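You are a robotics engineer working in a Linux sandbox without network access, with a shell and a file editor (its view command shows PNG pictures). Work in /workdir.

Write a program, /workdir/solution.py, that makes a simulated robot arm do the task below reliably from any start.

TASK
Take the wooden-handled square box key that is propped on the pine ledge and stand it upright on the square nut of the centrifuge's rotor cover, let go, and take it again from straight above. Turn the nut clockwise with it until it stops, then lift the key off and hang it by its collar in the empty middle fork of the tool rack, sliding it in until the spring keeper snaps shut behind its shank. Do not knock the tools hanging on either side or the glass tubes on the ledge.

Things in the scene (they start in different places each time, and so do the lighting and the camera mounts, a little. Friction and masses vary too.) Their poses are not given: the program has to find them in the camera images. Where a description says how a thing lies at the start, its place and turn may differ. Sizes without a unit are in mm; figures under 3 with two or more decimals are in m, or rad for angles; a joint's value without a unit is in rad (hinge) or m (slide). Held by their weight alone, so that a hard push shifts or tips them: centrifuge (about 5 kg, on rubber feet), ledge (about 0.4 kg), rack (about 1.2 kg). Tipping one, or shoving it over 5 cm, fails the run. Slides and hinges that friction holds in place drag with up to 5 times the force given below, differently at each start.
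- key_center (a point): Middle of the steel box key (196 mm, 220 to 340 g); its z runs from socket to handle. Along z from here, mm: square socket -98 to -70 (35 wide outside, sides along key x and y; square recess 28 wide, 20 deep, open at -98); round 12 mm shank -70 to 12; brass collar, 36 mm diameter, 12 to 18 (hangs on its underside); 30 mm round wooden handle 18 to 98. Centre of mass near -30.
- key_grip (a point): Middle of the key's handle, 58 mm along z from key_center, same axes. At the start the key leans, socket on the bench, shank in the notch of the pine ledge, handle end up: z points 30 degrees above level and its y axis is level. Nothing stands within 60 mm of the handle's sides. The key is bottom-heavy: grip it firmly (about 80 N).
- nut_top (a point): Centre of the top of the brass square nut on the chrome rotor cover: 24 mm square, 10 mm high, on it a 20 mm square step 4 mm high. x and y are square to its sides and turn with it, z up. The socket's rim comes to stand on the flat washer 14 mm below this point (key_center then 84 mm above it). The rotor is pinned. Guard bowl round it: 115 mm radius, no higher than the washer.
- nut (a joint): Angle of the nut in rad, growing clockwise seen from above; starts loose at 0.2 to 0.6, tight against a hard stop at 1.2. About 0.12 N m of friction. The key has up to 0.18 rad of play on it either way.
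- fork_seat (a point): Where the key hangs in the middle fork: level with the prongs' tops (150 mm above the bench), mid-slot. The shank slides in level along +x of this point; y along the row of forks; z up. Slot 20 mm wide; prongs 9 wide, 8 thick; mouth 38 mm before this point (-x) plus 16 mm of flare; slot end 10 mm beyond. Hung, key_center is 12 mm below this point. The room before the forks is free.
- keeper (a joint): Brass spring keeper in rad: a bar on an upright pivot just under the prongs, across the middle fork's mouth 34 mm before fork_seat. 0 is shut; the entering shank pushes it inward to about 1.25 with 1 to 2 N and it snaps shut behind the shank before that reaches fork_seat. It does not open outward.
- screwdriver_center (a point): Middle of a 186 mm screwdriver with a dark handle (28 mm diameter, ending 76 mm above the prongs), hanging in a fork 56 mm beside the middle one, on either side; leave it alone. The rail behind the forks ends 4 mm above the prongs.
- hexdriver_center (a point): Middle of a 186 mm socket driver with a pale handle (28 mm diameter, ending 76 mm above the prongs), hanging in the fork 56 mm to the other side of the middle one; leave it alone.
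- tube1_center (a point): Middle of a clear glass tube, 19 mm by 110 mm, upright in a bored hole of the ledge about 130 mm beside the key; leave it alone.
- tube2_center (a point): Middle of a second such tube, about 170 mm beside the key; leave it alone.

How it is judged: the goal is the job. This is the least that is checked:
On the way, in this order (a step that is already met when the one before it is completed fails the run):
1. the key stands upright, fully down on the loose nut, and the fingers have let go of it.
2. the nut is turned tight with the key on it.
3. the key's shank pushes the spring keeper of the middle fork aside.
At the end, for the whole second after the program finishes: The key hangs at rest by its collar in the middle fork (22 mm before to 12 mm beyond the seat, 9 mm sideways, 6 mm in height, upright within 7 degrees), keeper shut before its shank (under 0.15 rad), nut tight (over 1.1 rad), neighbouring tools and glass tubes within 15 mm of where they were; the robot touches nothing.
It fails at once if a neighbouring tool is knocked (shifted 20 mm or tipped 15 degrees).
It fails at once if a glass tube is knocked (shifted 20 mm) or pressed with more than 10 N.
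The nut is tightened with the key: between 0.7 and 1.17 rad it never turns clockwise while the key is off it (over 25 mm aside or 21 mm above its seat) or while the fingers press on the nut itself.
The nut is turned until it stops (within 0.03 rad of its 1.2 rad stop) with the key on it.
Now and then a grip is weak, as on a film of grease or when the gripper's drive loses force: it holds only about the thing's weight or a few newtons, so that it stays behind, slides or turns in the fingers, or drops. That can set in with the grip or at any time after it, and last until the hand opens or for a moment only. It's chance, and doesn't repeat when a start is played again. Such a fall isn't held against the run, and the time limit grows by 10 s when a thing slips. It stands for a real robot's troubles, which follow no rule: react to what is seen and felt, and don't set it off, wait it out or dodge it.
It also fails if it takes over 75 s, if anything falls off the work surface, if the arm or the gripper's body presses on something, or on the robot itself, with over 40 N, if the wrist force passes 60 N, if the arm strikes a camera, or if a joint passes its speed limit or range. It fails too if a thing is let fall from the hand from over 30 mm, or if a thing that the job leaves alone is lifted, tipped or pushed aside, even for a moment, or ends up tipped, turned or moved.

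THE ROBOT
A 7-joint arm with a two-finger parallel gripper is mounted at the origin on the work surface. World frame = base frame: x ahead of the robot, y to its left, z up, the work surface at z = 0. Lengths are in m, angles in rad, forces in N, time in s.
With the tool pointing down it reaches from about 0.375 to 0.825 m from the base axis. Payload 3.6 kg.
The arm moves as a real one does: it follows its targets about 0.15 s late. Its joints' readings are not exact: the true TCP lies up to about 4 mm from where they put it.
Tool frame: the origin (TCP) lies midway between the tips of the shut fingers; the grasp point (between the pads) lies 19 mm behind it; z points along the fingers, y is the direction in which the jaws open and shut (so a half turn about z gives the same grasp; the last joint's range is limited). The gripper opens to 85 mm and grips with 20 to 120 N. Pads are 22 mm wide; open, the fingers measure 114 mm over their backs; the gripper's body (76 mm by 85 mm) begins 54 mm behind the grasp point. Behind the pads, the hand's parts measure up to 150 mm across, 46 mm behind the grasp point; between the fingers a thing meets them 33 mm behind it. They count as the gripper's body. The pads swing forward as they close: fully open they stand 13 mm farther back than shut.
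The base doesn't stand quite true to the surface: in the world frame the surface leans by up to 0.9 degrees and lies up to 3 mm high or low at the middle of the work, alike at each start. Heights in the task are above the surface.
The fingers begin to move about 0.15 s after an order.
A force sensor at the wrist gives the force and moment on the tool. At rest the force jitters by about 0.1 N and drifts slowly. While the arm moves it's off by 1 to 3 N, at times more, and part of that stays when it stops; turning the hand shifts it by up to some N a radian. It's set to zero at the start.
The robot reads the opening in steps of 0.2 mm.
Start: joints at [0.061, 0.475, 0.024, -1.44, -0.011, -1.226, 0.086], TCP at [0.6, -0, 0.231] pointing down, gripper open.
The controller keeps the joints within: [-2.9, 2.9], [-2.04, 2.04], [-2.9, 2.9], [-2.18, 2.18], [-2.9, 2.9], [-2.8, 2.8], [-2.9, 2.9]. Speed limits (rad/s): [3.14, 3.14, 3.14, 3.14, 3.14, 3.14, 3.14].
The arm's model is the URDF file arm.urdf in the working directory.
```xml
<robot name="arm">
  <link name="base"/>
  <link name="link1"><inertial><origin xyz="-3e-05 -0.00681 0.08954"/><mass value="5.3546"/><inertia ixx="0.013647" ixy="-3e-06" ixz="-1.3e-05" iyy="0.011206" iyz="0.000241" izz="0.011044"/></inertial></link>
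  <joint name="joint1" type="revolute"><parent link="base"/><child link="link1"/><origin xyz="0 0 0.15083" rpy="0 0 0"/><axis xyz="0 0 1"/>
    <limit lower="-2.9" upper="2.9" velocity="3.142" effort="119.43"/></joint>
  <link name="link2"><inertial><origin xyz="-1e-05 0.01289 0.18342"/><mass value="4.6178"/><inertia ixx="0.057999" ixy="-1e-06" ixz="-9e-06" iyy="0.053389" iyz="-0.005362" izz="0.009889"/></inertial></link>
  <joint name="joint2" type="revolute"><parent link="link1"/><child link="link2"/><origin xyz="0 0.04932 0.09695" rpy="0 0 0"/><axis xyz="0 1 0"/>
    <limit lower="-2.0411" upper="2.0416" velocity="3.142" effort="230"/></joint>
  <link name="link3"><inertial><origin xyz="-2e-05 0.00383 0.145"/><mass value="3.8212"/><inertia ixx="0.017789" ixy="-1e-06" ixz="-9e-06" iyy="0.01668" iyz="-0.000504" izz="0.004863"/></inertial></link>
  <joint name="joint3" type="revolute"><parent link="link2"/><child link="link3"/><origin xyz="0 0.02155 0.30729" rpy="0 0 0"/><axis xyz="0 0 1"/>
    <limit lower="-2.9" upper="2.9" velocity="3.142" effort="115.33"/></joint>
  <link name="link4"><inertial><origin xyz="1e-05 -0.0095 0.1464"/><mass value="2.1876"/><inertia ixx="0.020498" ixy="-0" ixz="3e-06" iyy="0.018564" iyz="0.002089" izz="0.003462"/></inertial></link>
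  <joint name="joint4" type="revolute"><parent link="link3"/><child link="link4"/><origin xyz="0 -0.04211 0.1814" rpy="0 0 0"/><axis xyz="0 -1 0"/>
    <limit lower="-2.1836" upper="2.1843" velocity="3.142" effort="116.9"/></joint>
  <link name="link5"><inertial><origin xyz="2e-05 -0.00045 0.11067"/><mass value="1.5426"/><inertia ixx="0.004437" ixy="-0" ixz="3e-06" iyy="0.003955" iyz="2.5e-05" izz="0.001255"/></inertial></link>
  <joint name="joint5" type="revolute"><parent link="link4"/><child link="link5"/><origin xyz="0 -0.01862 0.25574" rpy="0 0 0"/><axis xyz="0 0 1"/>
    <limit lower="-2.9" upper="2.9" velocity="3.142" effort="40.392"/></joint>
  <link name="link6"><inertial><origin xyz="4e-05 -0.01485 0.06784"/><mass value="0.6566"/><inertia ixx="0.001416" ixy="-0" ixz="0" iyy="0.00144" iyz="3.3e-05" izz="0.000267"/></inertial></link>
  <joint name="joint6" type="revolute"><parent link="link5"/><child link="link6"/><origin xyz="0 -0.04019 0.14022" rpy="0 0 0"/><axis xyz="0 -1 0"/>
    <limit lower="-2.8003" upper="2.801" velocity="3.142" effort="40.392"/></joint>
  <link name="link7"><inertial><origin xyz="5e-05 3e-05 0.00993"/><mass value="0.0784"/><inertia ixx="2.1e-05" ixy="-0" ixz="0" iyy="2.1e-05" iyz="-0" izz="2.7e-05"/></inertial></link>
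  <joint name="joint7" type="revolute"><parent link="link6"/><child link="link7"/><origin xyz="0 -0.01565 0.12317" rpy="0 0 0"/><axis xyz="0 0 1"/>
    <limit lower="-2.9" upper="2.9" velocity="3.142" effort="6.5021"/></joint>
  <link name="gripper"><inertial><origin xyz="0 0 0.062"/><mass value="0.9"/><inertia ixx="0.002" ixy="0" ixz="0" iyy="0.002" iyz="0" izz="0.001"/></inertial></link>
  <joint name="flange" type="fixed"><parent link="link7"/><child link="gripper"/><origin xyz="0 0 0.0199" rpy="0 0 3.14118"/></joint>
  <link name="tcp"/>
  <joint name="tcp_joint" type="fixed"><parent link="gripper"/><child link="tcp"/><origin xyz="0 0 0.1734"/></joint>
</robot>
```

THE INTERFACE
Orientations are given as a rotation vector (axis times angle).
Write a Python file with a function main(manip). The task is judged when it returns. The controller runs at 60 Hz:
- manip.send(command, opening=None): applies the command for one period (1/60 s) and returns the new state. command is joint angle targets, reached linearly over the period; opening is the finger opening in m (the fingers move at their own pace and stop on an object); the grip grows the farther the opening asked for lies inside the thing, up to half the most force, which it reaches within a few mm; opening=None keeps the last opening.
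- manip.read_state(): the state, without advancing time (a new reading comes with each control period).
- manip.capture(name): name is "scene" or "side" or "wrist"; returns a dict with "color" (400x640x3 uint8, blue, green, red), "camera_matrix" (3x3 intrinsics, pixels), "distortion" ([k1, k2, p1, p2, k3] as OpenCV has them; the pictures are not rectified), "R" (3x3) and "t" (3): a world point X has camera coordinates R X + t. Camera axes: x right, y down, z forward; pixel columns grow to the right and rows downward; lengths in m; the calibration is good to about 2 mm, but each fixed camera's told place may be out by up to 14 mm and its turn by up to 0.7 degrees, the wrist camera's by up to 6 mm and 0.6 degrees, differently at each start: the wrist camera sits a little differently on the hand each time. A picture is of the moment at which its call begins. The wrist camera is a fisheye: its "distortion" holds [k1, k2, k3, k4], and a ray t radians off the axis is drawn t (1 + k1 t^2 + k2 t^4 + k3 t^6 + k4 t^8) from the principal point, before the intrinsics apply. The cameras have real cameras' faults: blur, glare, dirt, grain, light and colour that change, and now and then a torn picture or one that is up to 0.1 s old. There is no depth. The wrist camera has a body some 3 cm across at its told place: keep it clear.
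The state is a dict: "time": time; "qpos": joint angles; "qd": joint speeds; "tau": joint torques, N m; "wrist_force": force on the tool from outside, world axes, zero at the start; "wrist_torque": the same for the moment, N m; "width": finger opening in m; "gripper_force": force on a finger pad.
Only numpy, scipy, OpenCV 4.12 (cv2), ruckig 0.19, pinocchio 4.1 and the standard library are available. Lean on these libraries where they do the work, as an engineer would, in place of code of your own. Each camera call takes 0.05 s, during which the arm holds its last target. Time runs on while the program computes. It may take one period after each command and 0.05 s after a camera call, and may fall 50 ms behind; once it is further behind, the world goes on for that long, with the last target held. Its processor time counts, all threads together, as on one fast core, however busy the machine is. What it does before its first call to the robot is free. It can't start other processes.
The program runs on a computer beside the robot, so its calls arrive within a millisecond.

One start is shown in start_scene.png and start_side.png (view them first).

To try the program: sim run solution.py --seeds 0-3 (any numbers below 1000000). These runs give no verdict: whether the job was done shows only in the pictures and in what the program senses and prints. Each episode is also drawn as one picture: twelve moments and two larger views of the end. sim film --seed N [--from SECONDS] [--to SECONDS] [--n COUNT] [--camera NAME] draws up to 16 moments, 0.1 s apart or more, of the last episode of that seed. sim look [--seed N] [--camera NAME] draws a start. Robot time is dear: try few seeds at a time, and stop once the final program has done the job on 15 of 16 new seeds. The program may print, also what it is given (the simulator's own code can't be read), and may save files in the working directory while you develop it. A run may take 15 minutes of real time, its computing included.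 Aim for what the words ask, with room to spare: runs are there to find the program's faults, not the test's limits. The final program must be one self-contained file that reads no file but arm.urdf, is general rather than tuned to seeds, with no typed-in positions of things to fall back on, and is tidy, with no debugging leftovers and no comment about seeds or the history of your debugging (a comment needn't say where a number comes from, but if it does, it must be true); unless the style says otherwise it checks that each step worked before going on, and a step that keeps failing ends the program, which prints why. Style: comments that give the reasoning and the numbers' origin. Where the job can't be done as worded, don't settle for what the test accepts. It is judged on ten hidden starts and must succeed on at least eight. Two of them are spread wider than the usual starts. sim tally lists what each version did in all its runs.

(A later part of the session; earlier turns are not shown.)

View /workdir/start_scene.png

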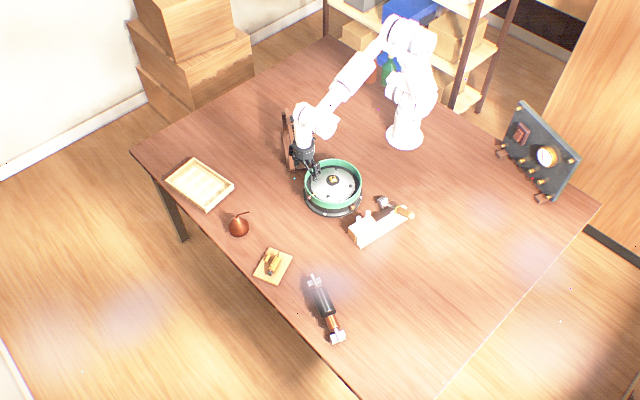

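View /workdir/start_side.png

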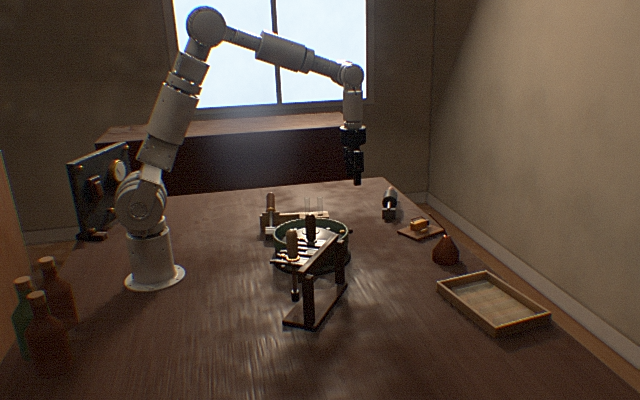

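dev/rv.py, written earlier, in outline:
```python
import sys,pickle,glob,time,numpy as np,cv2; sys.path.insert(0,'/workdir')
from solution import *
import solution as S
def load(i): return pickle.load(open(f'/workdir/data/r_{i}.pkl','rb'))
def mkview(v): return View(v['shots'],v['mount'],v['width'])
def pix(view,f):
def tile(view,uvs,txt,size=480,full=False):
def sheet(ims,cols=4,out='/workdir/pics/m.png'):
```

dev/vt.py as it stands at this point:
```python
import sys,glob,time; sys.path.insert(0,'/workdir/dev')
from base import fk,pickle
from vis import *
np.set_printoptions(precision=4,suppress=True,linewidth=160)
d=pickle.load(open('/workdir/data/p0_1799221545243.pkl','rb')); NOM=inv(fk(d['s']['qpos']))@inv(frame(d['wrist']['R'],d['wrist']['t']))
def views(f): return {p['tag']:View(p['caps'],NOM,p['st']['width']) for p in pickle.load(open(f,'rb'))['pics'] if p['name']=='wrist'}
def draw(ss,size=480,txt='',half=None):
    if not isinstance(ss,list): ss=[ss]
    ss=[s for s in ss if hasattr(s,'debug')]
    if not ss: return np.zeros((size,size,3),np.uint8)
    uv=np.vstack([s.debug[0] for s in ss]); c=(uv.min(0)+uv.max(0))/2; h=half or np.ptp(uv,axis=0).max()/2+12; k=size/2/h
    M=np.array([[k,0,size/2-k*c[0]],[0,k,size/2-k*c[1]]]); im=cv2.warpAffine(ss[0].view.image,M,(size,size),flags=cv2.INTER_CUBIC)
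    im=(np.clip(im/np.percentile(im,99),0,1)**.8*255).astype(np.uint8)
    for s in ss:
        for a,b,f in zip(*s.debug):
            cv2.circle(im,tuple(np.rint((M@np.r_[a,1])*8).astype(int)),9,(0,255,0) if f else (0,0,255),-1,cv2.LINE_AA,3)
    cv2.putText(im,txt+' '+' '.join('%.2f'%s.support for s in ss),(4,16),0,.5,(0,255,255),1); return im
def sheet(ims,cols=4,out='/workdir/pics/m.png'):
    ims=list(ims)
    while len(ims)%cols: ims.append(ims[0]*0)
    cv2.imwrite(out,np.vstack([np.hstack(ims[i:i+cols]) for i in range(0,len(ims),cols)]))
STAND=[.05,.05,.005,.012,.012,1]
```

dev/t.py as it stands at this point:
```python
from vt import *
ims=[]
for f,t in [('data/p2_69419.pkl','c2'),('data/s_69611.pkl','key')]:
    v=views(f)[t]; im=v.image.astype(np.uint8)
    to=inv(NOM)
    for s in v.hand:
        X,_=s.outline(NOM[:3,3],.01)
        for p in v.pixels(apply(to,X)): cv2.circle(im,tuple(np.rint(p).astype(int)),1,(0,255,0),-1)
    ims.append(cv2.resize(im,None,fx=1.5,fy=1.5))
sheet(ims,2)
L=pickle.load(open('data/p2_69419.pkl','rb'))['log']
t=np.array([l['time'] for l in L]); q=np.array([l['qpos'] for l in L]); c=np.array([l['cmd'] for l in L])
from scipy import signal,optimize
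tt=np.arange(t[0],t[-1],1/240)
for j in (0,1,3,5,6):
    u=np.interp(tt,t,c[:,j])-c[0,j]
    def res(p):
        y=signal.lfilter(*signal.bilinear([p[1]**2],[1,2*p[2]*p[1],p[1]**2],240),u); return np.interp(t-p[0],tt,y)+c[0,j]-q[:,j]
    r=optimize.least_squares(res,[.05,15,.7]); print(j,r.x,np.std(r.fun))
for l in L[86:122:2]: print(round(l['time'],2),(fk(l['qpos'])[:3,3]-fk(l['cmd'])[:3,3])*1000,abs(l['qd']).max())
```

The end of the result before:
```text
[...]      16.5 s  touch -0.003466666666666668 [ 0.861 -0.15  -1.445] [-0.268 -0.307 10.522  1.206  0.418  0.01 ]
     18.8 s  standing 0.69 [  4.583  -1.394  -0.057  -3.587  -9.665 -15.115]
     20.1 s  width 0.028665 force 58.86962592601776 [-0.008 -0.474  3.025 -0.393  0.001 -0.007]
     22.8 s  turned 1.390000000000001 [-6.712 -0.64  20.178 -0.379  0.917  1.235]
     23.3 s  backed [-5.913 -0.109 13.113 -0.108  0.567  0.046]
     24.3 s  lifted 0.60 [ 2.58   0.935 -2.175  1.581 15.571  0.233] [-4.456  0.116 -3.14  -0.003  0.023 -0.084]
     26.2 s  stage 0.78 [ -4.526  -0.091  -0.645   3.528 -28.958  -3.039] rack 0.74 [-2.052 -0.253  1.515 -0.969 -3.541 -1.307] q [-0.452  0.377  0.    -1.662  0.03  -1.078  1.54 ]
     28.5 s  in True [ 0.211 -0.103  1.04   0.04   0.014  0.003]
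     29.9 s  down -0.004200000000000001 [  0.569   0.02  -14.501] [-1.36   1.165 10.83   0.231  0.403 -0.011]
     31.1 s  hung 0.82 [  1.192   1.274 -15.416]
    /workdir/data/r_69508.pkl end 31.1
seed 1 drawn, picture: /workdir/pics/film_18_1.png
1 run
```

```bash
cd /workdir; python3 dev/rv.py 69508; cat > dev/lg.py <<'E'
from rv import *
d=load(sys.argv[1]); a,b,st=float(sys.argv[2]),float(sys.argv[3]),int(sys.argv[4]) if len(sys.argv)>4 else 4
m=pin.buildModelFromUrdf('/workdir/arm.urdf'); dd=m.createData()
def fk(q): pin.framesForwardKinematics(m,dd,np.array(q)); return dd.oMf[m.getFrameId('tcp')].homogeneous.copy()
L=[l for l in d['log'] if a<=l['time']<=b]; p0=fk(L[0]['qpos'])[:3,3]
np.set_printoptions(precision=2,floatmode='fixed')
for l in L[::st]: print('%.2f'%l['time'],'pos',(fk(l['qpos'])[:3,3]-p0)*1e3,'cmd',(fk(l['cmd'])[:3,3]-p0)*1e3,'q7 %.3f %.3f'%(l['qpos'][6],l['cmd'][6]),l['wrist_force'],l['wrist_torque'],'w %.1f g %.0f'%(l['width']*1e3,l['gripper_force']))
E
python3 dev/lg.py 69508 15.6 17.4 5; echo; python3 dev/lg.py 69508 19.4 24.2 6; echo;python3 dev/lg.py 69508 27 30.3 6
```

View /workdir/pics/m.png

View /workdir/pics/film_18_1.png

```text
15.60 pos [0.00 0.00 0.00] cmd [-0.18 -0.35 -2.17] q7 0.918 0.915 [-4.88 -1.35 -6.16] [-0.92 -0.12 -0.02] w 28.7 g 60
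15.68 pos [-0.01 -0.04 -1.18] cmd [-0.17 -0.35 -3.33] q7 0.917 0.914 [-4.78 -0.98 -6.53] [-0.92 -0.12 -0.02] w 28.7 g 60
15.77 pos [-0.07 -0.14 -2.41] cmd [-0.16 -0.35 -4.50] q7 0.915 0.912 [-4.58 -0.74 -6.66] [-0.90 -0.11 -0.03] w 28.7 g 60
15.85 pos [-0.09 -0.21 -3.60] cmd [-0.15 -0.35 -5.67] q7 0.913 0.911 [-4.80 -1.13 -5.84] [-0.88 -0.11 -0.03] w 28.7 g 60
15.93 pos [-0.11 -0.23 -4.78] cmd [-0.14 -0.35 -6.83] q7 0.912 0.909 [-4.64 -0.90 -5.77] [-0.88 -0.10 -0.01] w 28.7 g 60
16.02 pos [-0.11 -0.26 -5.96] cmd [-0.14 -0.35 -8.00] q7 0.910 0.908 [-4.67 -1.14 -5.93] [-0.87 -0.11 -0.03] w 28.7 g 60
16.10 pos [-0.11 -0.27 -7.15] cmd [-0.13 -0.35 -9.17] q7 0.909 0.906 [-5.05 -1.34 -6.16] [-0.85 -0.10 -0.03] w 28.7 g 60
16.18 pos [-0.12 -0.29 -8.32] cmd [ -0.12  -0.35 -10.33] q7 0.907 0.905 [-5.09 -0.59 -5.90] [-0.85 -0.11 -0.02] w 28.7 g 60
16.27 pos [-0.11 -0.31 -9.49] cmd [ -0.11  -0.35 -11.50] q7 0.906 0.903 [-4.56 -0.68 -5.87] [-0.78 -0.10 -0.02] w 28.7 g 60
16.35 pos [-0.16 -0.05 -9.64] cmd [ -0.11  -0.35 -11.73] q7 0.905 0.903 [-5.04 -0.76  3.00] [ 0.26  0.24 -0.03] w 28.7 g 60
16.43 pos [-0.13  0.32 -9.67] cmd [ -0.11  -0.35 -11.73] q7 0.904 0.903 [-4.73 -1.11  4.29] [ 0.29  0.32 -0.02] w 28.7 g 60
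16.52 pos [-0.19  0.41 -9.68] cmd [ -0.11  -0.35 -11.73] q7 0.904 0.903 [-4.83 -1.35  4.44] [ 0.28  0.29 -0.01] w 28.7 g 60
16.60 pos [-0.20  0.43 -9.68] cmd [ -0.11  -0.35 -11.73] q7 0.903 0.903 [-4.69 -1.34  4.51] [ 0.28  0.29 -0.01] w 28.7 g 60
16.68 pos [-0.20  0.43 -9.67] cmd [ -0.11  -0.35 -11.73] q7 0.903 0.903 [-4.65 -1.35  4.64] [ 0.27  0.30 -0.01] w 28.7 g 60
16.92 pos [-0.21  0.42 -9.68] cmd [ -0.11  -0.35 -11.73] q7 0.903 0.903 [-4.66 -1.37  4.67] [ 0.29  0.29 -0.01] w 28.7 g 60
17.00 pos [-0.21  0.43 -9.68] cmd [ -0.11  -0.35 -11.73] q7 0.903 0.903 [-4.67 -1.32  4.71] [ 0.29  0.30 -0.02] w 28.7 g 60
17.08 pos [  0.14  -0.28 -10.96] cmd [ -0.11  -0.35 -11.73] q7 0.902 0.903 [-4.94 -1.29 -3.66] [-0.52 -0.02 -0.02] w 34.5 g 0
17.17 pos [ -0.08  -0.40 -11.54] cmd [ -0.11  -0.35 -11.73] q7 0.902 0.903 [-4.62 -1.40 -2.86] [-0.51 -0.04 -0.02] w 46.8 g 0
17.25 pos [ -0.11  -0.32 -11.68] cmd [-0.11 -0.35 -9.62] q7 0.902 0.906 [-4.59 -1.02 -2.98] [-0.48 -0.03 -0.02] w 59.0 g 0
17.33 pos [ -0.11  -0.30 -11.66] cmd [-0.11 -0.35  1.33] q7 0.904 0.920 [-4.34 -1.37 -3.56] [-0.50 -0.07 -0.04] w 64.9 g 0

19.40 pos [0.00 0.00 0.00] cmd [  1.48   1.08 -31.15] q7 0.182 0.180 [ 0.63 -1.77 -0.26] [ 0.01 -0.00 -0.00] w 64.9 g 0
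19.50 pos [  0.70  -0.10 -19.67] cmd [  1.78   1.00 -36.41] q7 0.181 0.180 [-0.04  0.46 -0.54] [ 0.00 -0.00 -0.01] w 64.9 g 0
19.60 pos [  1.15  -0.71 -30.07] cmd [  1.78   1.00 -36.44] q7 0.181 0.180 [-0.67 -0.55  0.00] [0.00 0.00 0.01] w 64.9 g 0
19.70 pos [  1.63  -1.71 -33.57] cmd [  1.78   1.00 -36.44] q7 0.180 0.180 [-0.87 -0.72  0.34] [0.00 0.00 0.00] w 64.9 g 0
19.80 pos [  1.81  -1.45 -34.87] cmd [  1.78   1.00 -36.44] q7 0.180 0.180 [ 0.16 -0.57  0.00] [ 0.01  0.00 -0.00] w 61.5 g 0
19.90 pos [  1.82  -1.09 -35.54] cmd [  1.78   1.00 -36.44] q7 0.180 0.180 [-0.47 -0.16 -0.11] [ 0.00  0.01 -0.01] w 46.8 g 0
20.00 pos [  1.87  -0.48 -35.92] cmd [  1.78   1.00 -36.44] q7 0.180 0.180 [-0.42  0.47  0.22] [ 0.10 -0.01  0.00] w 31.8 g 0
20.10 pos [  1.92   0.61 -35.83] cmd [  1.78   1.00 -36.44] q7 0.183 0.180 [-0.52 -0.75  2.46] [-0.40 -0.00  0.01] w 28.7 g 59
20.20 pos [  1.95   0.51 -35.81] cmd [  1.78   0.99 -36.44] q7 0.183 0.230 [-0.20  0.39  3.97] [ 0.04 -0.02  0.00] w 28.7 g 59
20.30 pos [  2.13   0.51 -35.85] cmd [  1.79   1.01 -36.44] q7 0.214 0.290 [-0.38 -0.55  5.04] [-0.19 -0.02  0.01] w 28.7 g 59
20.40 pos [  2.38   0.46 -35.85] cmd [  1.79   0.99 -36.44] q7 0.265 0.350 [-0.93 -0.09  5.77] [0.03 0.06 0.06] w 28.7 g 59
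20.50 pos [  1.95   0.90 -35.85] cmd [  1.79   1.01 -36.44] q7 0.322 0.410 [-1.28 -0.14  6.05] [-0.17  0.25  0.07] w 28.7 g 59
20.60 pos [  1.91   1.06 -35.85] cmd [  1.73   1.00 -36.44] q7 0.381 0.470 [-3.63 -0.66  7.21] [0.01 0.60 0.06] w 28.7 g 59
20.70 pos [  1.87   1.35 -35.84] cmd [  1.62   0.98 -36.44] q7 0.440 0.530 [-3.46 -0.85  9.03] [-0.26  0.93  0.26] w 28.7 g 59
20.80 pos [  1.86   1.27 -35.85] cmd [  1.50   0.95 -36.44] q7 0.500 0.590 [-5.02 -1.73  8.42] [-0.33  1.03  0.29] w 28.7 g 59
20.90 pos [  1.79   1.15 -35.87] cmd [  1.34   0.90 -36.44] q7 0.559 0.650 [-5.97 -2.74  9.53] [-0.31  1.08  0.28] w 28.7 g 60
21.00 pos [  1.74   1.07 -35.89] cmd [  1.19   0.85 -36.44] q7 0.619 0.710 [-5.72 -0.31 11.85] [-0.28  1.16  0.28] w 28.7 g 60
21.10 pos [  1.67   0.97 -35.90] cmd [  1.02   0.82 -36.44] q7 0.679 0.770 [-5.89 -0.73 13.24] [-0.25  1.22  0.30] w 28.7 g 60
21.20 pos [  1.61   0.93 -35.91] cmd [  0.84   0.81 -36.44] q7 0.739 0.830 [-6.94 -0.16 13.61] [-0.20  1.27  0.29] w 28.7 g 60
21.30 pos [  1.52   1.05 -35.94] cmd [  0.64   0.80 -36.44] q7 0.799 0.890 [-6.28 -0.67 15.28] [-0.17  1.33  0.28] w 28.7 g 60
21.40 pos [  1.40   1.46 -36.00] cmd [  0.45   0.78 -36.44] q7 0.859 0.950 [-8.07 -1.92 16.44] [-0.37  1.46  0.28] w 28.7 g 60
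21.50 pos [  1.29   1.58 -36.03] cmd [  0.23   0.73 -36.44] q7 0.919 1.010 [-8.42 -1.38 17.68] [-0.38  1.55  0.28] w 28.7 g 60
21.60 pos [  1.21   1.45 -36.05] cmd [ -0.02   0.70 -36.44] q7 0.979 1.070 [-9.56 -1.60 20.54] [-0.31  1.64  0.28] w 28.7 g 61
21.70 pos [  1.11   1.44 -36.08] cmd [ -0.27   0.68 -36.44] q7 1.039 1.130 [-8.72 -0.91 23.98] [-0.30  1.74  0.28] w 28.7 g 61
21.80 pos [  0.85   1.52 -36.08] cmd [ -0.52   0.65 -36.44] q7 1.099 1.190 [-8.08 -0.11 22.56] [-0.25  1.55  0.26] w 28.7 g 61
21.90 pos [  0.58   1.64 -36.08] cmd [ -0.76   0.63 -36.44] q7 1.159 1.250 [-9.30 -1.29 21.78] [-0.26  1.39  0.26] w 28.7 g 61
22.00 pos [  0.31   1.72 -36.09] cmd [ -1.00   0.61 -36.44] q7 1.219 1.310 [-8.00 -0.45 20.58] [-0.23  1.20  0.26] w 28.7 g 61
22.10 pos [  0.09   1.73 -36.08] cmd [ -1.21   0.60 -36.44] q7 1.279 1.370 [-6.78  0.29 20.77] [-0.20  1.03  0.26] w 28.7 g 61
22.20 pos [ -0.08   1.76 -36.08] cmd [ -1.40   0.61 -36.44] q7 1.339 1.430 [-6.93 -0.17 20.90] [-0.21  1.02  0.26] w 28.7 g 61
22.30 pos [ -0.24   1.77 -36.09] cmd [ -1.58   0.61 -36.44] q7 1.398 1.490 [-6.50 -0.13 20.73] [-0.19  1.02  0.34] w 28.7 g 61
22.40 pos [ -0.41   2.02 -36.08] cmd [ -1.79   0.60 -36.44] q7 1.455 1.550 [-7.28 -0.36 20.31] [-0.35  1.00  0.82] w 28.7 g 61
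22.50 pos [ -0.55   2.11 -36.09] cmd [ -1.86   0.59 -36.44] q7 1.511 1.570 [-7.77 -1.62 20.45] [-0.38  0.94  1.21] w 28.7 g 61
22.60 pos [ -0.63   2.13 -36.09] cmd [ -1.86   0.59 -36.44] q7 1.543 1.570 [-6.96 -0.66 20.57] [-0.38  0.95  1.36] w 28.7 g 61
22.70 pos [ -0.65   2.16 -36.09] cmd [ -1.86   0.59 -36.44] q7 1.554 1.570 [-7.26 -1.31 20.23] [-0.39  0.93  1.23] w 28.7 g 61
22.80 pos [ -0.64   2.17 -36.08] cmd [ -1.86   0.59 -36.44] q7 1.557 1.570 [-7.16 -0.73 20.14] [-0.38  0.92  1.24] w 28.7 g 61
22.90 pos [ -0.63   2.16 -36.07] cmd [ -1.76   0.71 -36.41] q7 1.558 1.557 [-6.97 -0.79 20.18] [-0.38  0.92  1.24] w 28.7 g 61
23.00 pos [ -0.63   2.17 -36.07] cmd [ -1.11   1.54 -36.22] q7 1.550 1.472 [-6.63 -0.68 19.98] [-0.38  0.89  0.81] w 28.7 g 60
23.10 pos [ -0.57   2.05 -36.04] cmd [ -0.64   2.14 -36.08] q7 1.495 1.410 [-7.34  0.48 15.44] [-0.12  0.76  0.35] w 28.7 g 60
23.20 pos [ -0.50   2.10 -36.00] cmd [ -0.62   2.16 -36.07] q7 1.439 1.408 [-5.29 -0.17 13.70] [-0.07  0.65  0.14] w 28.7 g 60
23.30 pos [ -0.49   2.25 -35.99] cmd [ -0.62   2.16 -36.07] q7 1.416 1.408 [-5.82 -0.24 12.98] [-0.09  0.59  0.08] w 28.7 g 60
23.40 pos [ -0.50   2.06 -36.00] cmd [ -0.62   2.16 -35.83] q7 1.409 1.408 [-5.67 -0.29 14.32] [-0.04  0.53  0.04] w 28.7 g 60
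23.50 pos [ -0.53   1.88 -36.03] cmd [ -0.62   2.16 -33.01] q7 1.407 1.408 [-5.54  0.35 16.44] [0.03 0.51 0.04] w 28.7 g 60
23.60 pos [ -0.71   2.12 -35.92] cmd [ -0.62   2.16 -26.32] q7 1.406 1.408 [-4.32 -0.45  5.39] [-0.15  0.03  0.09] w 28.7 g 59
23.70 pos [ -1.07   2.04 -34.35] cmd [ -0.63   2.16 -16.90] q7 1.406 1.408 [-1.48  0.77 -9.88] [ 0.13 -1.13  0.14] w 28.7 g 60
23.80 pos [ -0.97   2.01 -24.98] cmd [-0.63  2.16 -7.26] q7 1.407 1.407 [-3.37 -0.90 -2.81] [-0.01 -0.07 -0.08] w 28.7 g 60
23.90 pos [ -2.43   1.75 -13.87] cmd [-0.62  2.16  0.02] q7 1.407 1.407 [-6.12 -0.21 -2.02] [-0.01  0.15 -0.08] w 28.7 g 60
24.00 pos [-1.22  1.81 -4.59] cmd [-0.62  2.16  3.47] q7 1.407 1.407 [-4.21  1.66 -2.72] [-0.01  0.01 -0.08] w 28.7 g 60
24.10 pos [-0.78  1.99  0.91] cmd [-0.62  2.16  3.92] q7 1.407 1.407 [-5.20  0.13 -2.66] [ 0.01  0.02 -0.08] w 28.7 g 60
24.20 pos [-0.84  2.04  2.93] cmd [-0.62  2.16  3.92] q7 1.407 1.407 [-4.95  0.14 -2.46] [ 0.02  0.03 -0.08] w 28.7 g 60

27.00 pos [0.00 0.00 0.00] cmd [ 3.99 -2.09  0.26] q7 1.569 1.570 [-6.45  2.60 -2.70] [ 0.04  0.09 -0.10] w 28.7 g 60
27.10 pos [ 2.73 -1.31  0.16] cmd [ 8.40 -4.15  0.40] q7 1.570 1.570 [-6.92  2.30 -3.11] [ 0.03  0.09 -0.11] w 28.7 g 60
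27.20 pos [ 6.71 -3.20  0.32] cmd [14.02 -6.78  0.58] q7 1.570 1.570 [-6.41  2.46 -2.83] [ 0.03  0.09 -0.11] w 28.7 g 60
27.30 pos [11.87 -5.64  0.48] cmd [20.57 -9.84  0.79] q7 1.570 1.570 [-6.53  2.38 -2.82] [ 0.02  0.09 -0.10] w 28.7 g 60
27.40 pos [18.04 -8.52  0.66] cmd [ 27.68 -13.16   1.02] q7 1.570 1.570 [-6.42  2.86 -2.85] [ 0.03  0.08 -0.11] w 28.7 g 60
27.50 pos [ 24.73 -11.69   0.84] cmd [ 34.93 -16.54   1.25] q7 1.570 1.570 [-7.42  2.30 -2.31] [ 0.08  0.31 -0.11] w 28.7 g 60
27.60 pos [ 31.38 -14.95   0.81] cmd [ 41.90 -19.80   1.47] q7 1.570 1.570 [-7.62  2.92 -3.39] [ 0.05  0.59 -0.09] w 28.7 g 60
27.70 pos [ 38.58 -18.59   1.16] cmd [ 48.17 -22.73   1.67] q7 1.570 1.570 [-7.90  1.51 -2.90] [-0.17  0.55 -0.11] w 28.7 g 60
27.80 pos [ 45.37 -21.79   1.53] cmd [ 53.42 -25.18   1.84] q7 1.570 1.570 [-8.55  0.52 -3.21] [-0.24  0.39 -0.11] w 28.7 g 60
27.90 pos [ 51.59 -24.79   1.90] cmd [ 57.40 -27.04   1.96] q7 1.570 1.570 [-6.78  0.50 -3.25] [-0.38  0.17 -0.11] w 28.7 g 60
28.00 pos [ 56.83 -26.66   2.03] cmd [ 60.02 -28.26   2.05] q7 1.570 1.570 [-6.02  2.00 -3.15] [ 0.03  0.04 -0.11] w 28.7 g 60
28.10 pos [ 58.77 -27.58   2.00] cmd [ 61.38 -28.90   2.09] q7 1.570 1.570 [-5.65  2.73 -3.00] [ 0.03  0.04 -0.11] w 28.7 g 60
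28.20 pos [ 60.27 -28.30   2.03] cmd [ 61.78 -29.09   2.10] q7 1.570 1.570 [-6.15  2.71 -3.31] [ 0.02  0.04 -0.10] w 28.7 g 60
28.30 pos [ 61.25 -28.80   2.13] cmd [ 61.78 -29.09   2.10] q7 1.570 1.570 [-6.09  2.21 -3.32] [ 0.01  0.07 -0.10] w 28.7 g 60
28.40 pos [ 61.57 -28.95   2.15] cmd [ 61.78 -29.09   2.10] q7 1.570 1.570 [-6.19  2.27 -3.30] [ 0.01  0.08 -0.11] w 28.7 g 60
28.50 pos [ 61.67 -28.99   2.18] cmd [ 61.78 -29.09   2.10] q7 1.570 1.570 [-6.16  2.35 -3.11] [ 0.01  0.09 -0.10] w 28.7 g 60
28.60 pos [ 61.74 -28.88   2.16] cmd [ 61.81 -29.10   1.91] q7 1.570 1.570 [-6.23  2.25 -3.10] [ 0.03  0.07 -0.10] w 28.7 g 60
28.70 pos [ 61.74 -28.86   2.05] cmd [ 61.84 -29.12   0.71] q7 1.570 1.570 [-6.32  2.20 -3.28] [ 0.02  0.07 -0.09] w 28.7 g 60
28.80 pos [ 61.92 -28.93   1.59] cmd [ 61.86 -29.14  -0.49] q7 1.570 1.570 [-6.32  2.83 -3.01] [ 0.03  0.11 -0.11] w 28.7 g 60
28.90 pos [ 62.79 -29.32   1.02] cmd [ 61.89 -29.16  -1.69] q7 1.570 1.570 [-6.29  2.31 -3.03] [ 0.02  0.08 -0.10] w 28.7 g 60
29.00 pos [ 63.45 -29.64   0.28] cmd [ 61.92 -29.18  -2.89] q7 1.570 1.570 [-5.67  2.53 -2.61] [-0.00  0.05 -0.11] w 28.7 g 60
29.10 pos [ 62.99 -29.43  -1.43] cmd [ 61.95 -29.20  -4.09] q7 1.570 1.570 [-6.15  2.46 -3.53] [ 0.02  0.08 -0.11] w 28.7 g 60
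29.20 pos [ 62.64 -29.24  -3.03] cmd [ 61.98 -29.22  -5.29] q7 1.570 1.570 [-6.48  2.53 -3.23] [ 0.02  0.09 -0.11] w 28.7 g 60
29.30 pos [ 62.45 -29.16  -4.46] cmd [ 62.01 -29.24  -6.49] q7 1.570 1.570 [-6.46  2.29 -3.30] [ 0.02  0.09 -0.10] w 28.7 g 60
29.40 pos [ 62.36 -29.10  -5.79] cmd [ 62.04 -29.26  -7.69] q7 1.570 1.570 [-6.32  2.87 -3.14] [ 0.02  0.08 -0.10] w 28.7 g 60
29.50 pos [ 62.30 -29.08  -7.08] cmd [ 62.07 -29.28  -8.89] q7 1.570 1.570 [-6.31  2.63 -3.43] [ 0.02  0.07 -0.10] w 28.7 g 60
29.60 pos [ 62.19 -29.20  -8.31] cmd [ 62.10 -29.29 -10.09] q7 1.570 1.570 [-5.66  2.39 -3.10] [ 0.02  0.08 -0.11] w 28.7 g 60
29.70 pos [ 62.17 -29.23  -9.53] cmd [ 62.13 -29.31 -11.29] q7 1.570 1.570 [-5.84  2.58 -3.33] [ 0.02  0.08 -0.10] w 28.7 g 60
29.80 pos [ 62.29 -29.28 -10.25] cmd [ 62.15 -29.33 -12.09] q7 1.570 1.570 [-7.05  3.11  2.10] [ 0.15  0.29 -0.12] w 28.7 g 61
29.90 pos [ 62.52 -29.45 -10.37] cmd [ 62.15 -29.33 -12.09] q7 1.570 1.570 [-7.50  3.54  7.19] [ 0.24  0.47 -0.12] w 28.7 g 61
30.00 pos [ 62.62 -29.57 -10.39] cmd [ 62.15 -29.33 -12.09] q7 1.570 1.570 [-7.26  3.96  8.11] [ 0.29  0.46 -0.11] w 28.7 g 61
30.10 pos [ 62.68 -29.62 -10.83] cmd [ 62.15 -29.33 -12.09] q7 1.570 1.570 [-6.03  2.76 -0.00] [ 0.03  0.03 -0.12] w 32.3 g 0
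30.20 pos [ 62.34 -29.42 -11.80] cmd [ 62.15 -29.33 -12.09] q7 1.570 1.570 [-6.32  2.49  0.03] [ 0.02  0.06 -0.12] w 47.0 g 0
30.30 pos [ 62.29 -29.42 -11.97] cmd [ 62.14 -29.33  -8.37] q7 1.570 1.570 [-6.06  2.57  0.18] [ 0.02  0.06 -0.11] w 50.0 g 0
```

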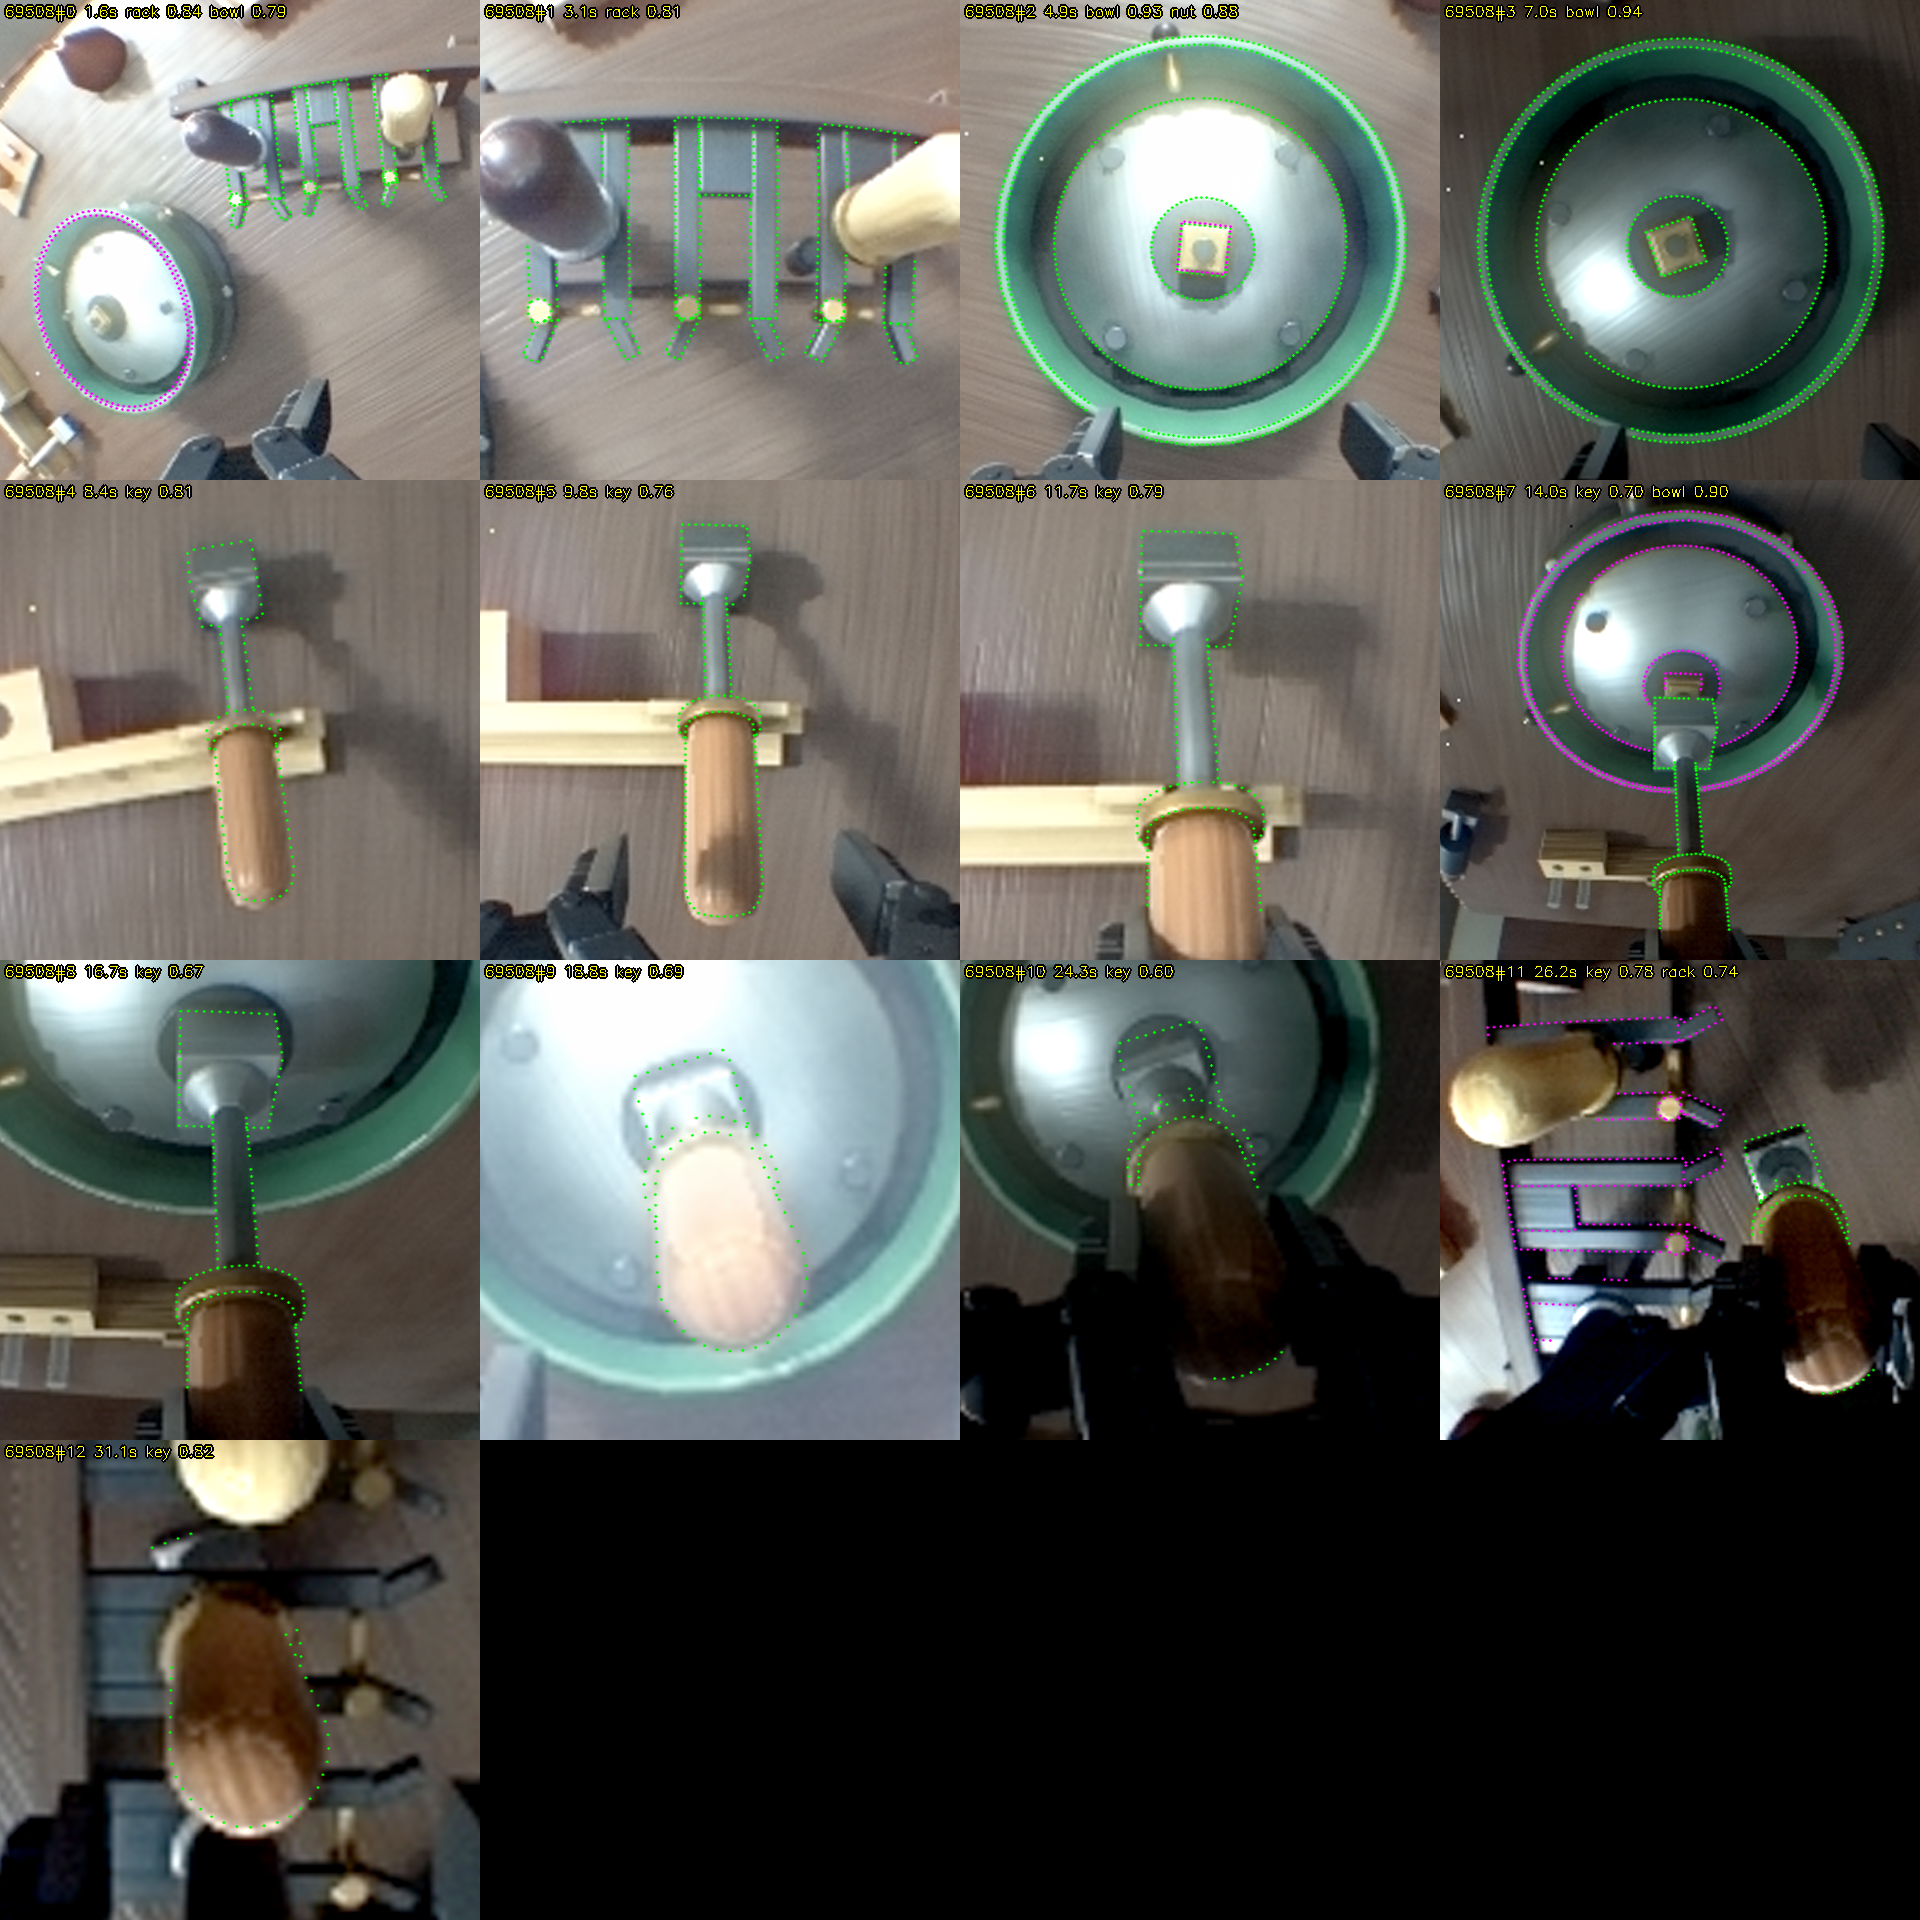

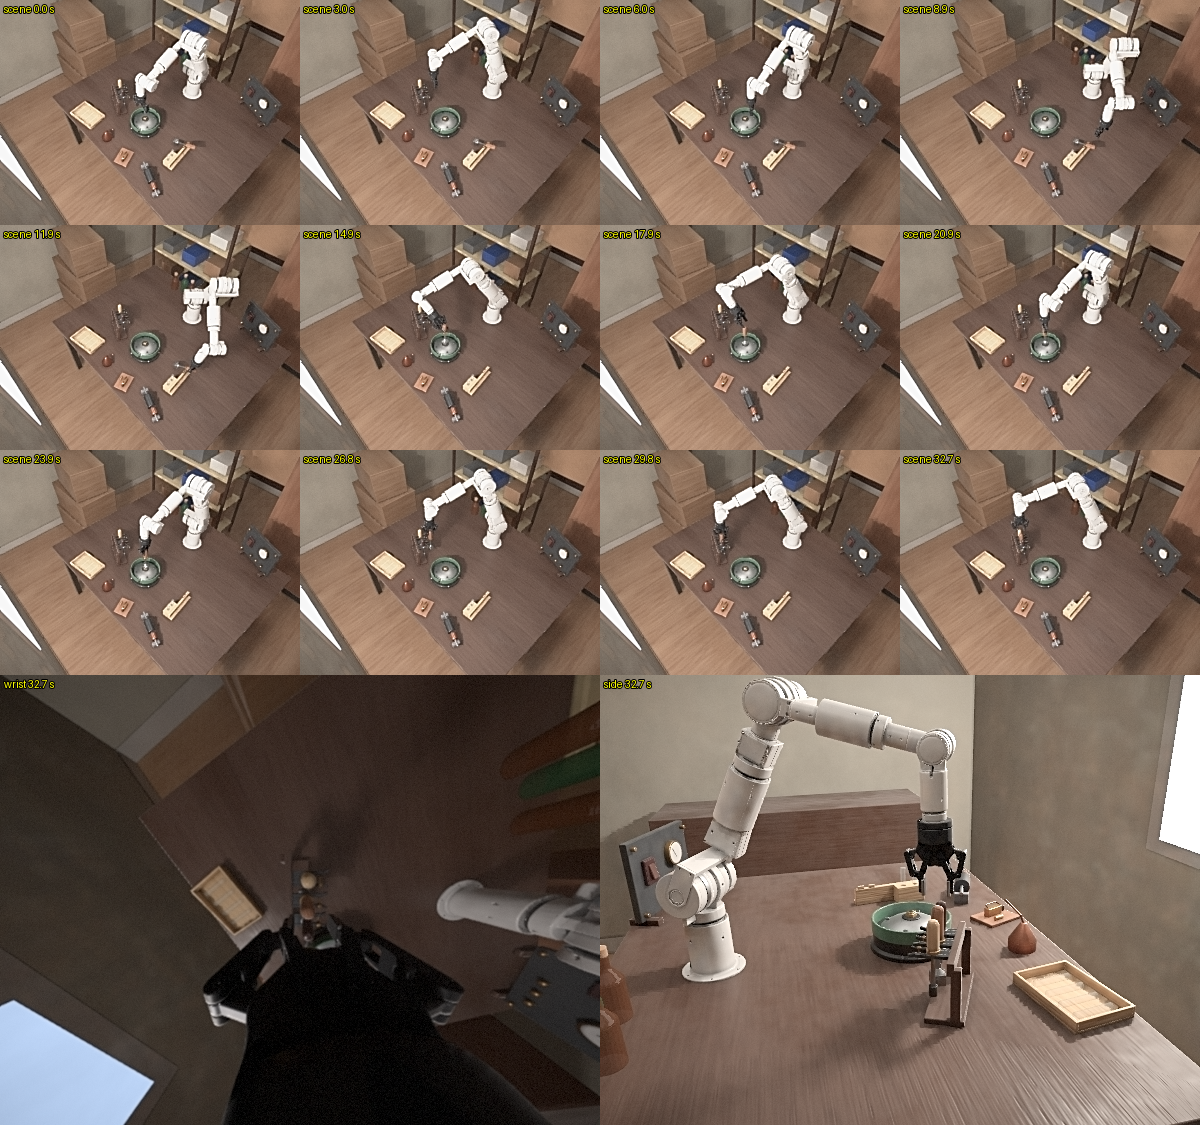

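```bash
cd /workdir; cat > dev/t.py <<'E'
from rv import *
d=load(69508)
ims=[]
for k in (5,9,6,7,10,12):
    v=mkview(d['views'][k]); f=[f for f in d['fits'] if f['view']==k and f['name']=='key'][-1]
    ims.append(tile(v,[pix(v,f)],str(k),640))
sheet(ims,3)
import vt
V=vt.views('data/p2_69419.pkl')
def shape(prof,top=-70): return [box((-17.5, 17.5), (-17.5, 17.5), (-98, top), "cold"),lathe([(14, -70), (6, -62)]),lathe([(6, -62), (6, 12)], "cold"),lathe([(18, 12), (18, 18)], "none"),lathe([(15,18)]+prof,"warm")]
def fil(R,L=98): return [(15-R+R*np.cos(a),L-R+R*np.sin(a)) for a in np.linspace(0,np.pi/2,5)]
vs=[V[t] for t in ('k0','k1','c4','c2','c1')]+[mkview(d['views'][k]) for k in (4,5)]
for R,L in [(3,98),(5,98),(7,98),(9,98),(11,98),(7,100),(9,100),(11,100),(12,102)]:
    sc=Scene(); f=d['fits'][-1]; sc.mount=f['mount']; P=[f for f in d['fits'] if f['view']==5][-1]['pose']
    b=Body(shape(fil(R,L)),P,UPRIGHT)
    for v in vs: v.slack=np.eye(4)
    ss=[sc.fit(v,b,3) for v in vs]
    for _ in range(3):
        for s in ss: sc.measure(s,0,2)
        sc.solve(ss,.6,False)
    def e(s,lo,hi):
        uv,m,fo=s.debug; z=s.points[:,2]*1e3; k=(z>lo)&(z<hi); P=apply(sc.parent(s.view,b)@b.pose,s.points); return (-np.sum(s.planes*unit(P),1)*152)[k]
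    print(R,L,b.pose[:3,3]*1e3,np.mean([s.support for s in ss]).round(3),[np.median(np.concatenate([e(s,*r) for s in ss])).round(2) for r in[(-99,-97),(-97,-69),(-60,10),(11,19),(20,85),(85,94),(94,110)]])
E
export OMP_NUM_THREADS=1; python3 dev/t.py
```

View /workdir/pics/m.png

```text
Traceback (most recent call last):
  File "/workdir/dev/t.py", line 23, in <module>
    print(R,L,b.pose[:3,3]*1e3,np.mean([s.support for s in ss]).round(3),[np.median(np.concatenate([e(s,*r) for s in ss])).round(2) for r in[(-99,-97),(-97,-69),(-60,10),(11,19),(20,85),(85,94),(94,110)]])
                                                                                                    ~^^^^^^
  File "/workdir/dev/t.py", line 22, in e
    uv,m,fo=s.debug; z=s.points[:,2]*1e3; k=(z>lo)&(z<hi); P=apply(sc.parent(s.view,b)@b.pose,s.points); return (-np.sum(s.planes*unit(P),1)*152)[k]
            ^^^^^^^
AttributeError: 'Sighting' object has no attribute 'debug'
```

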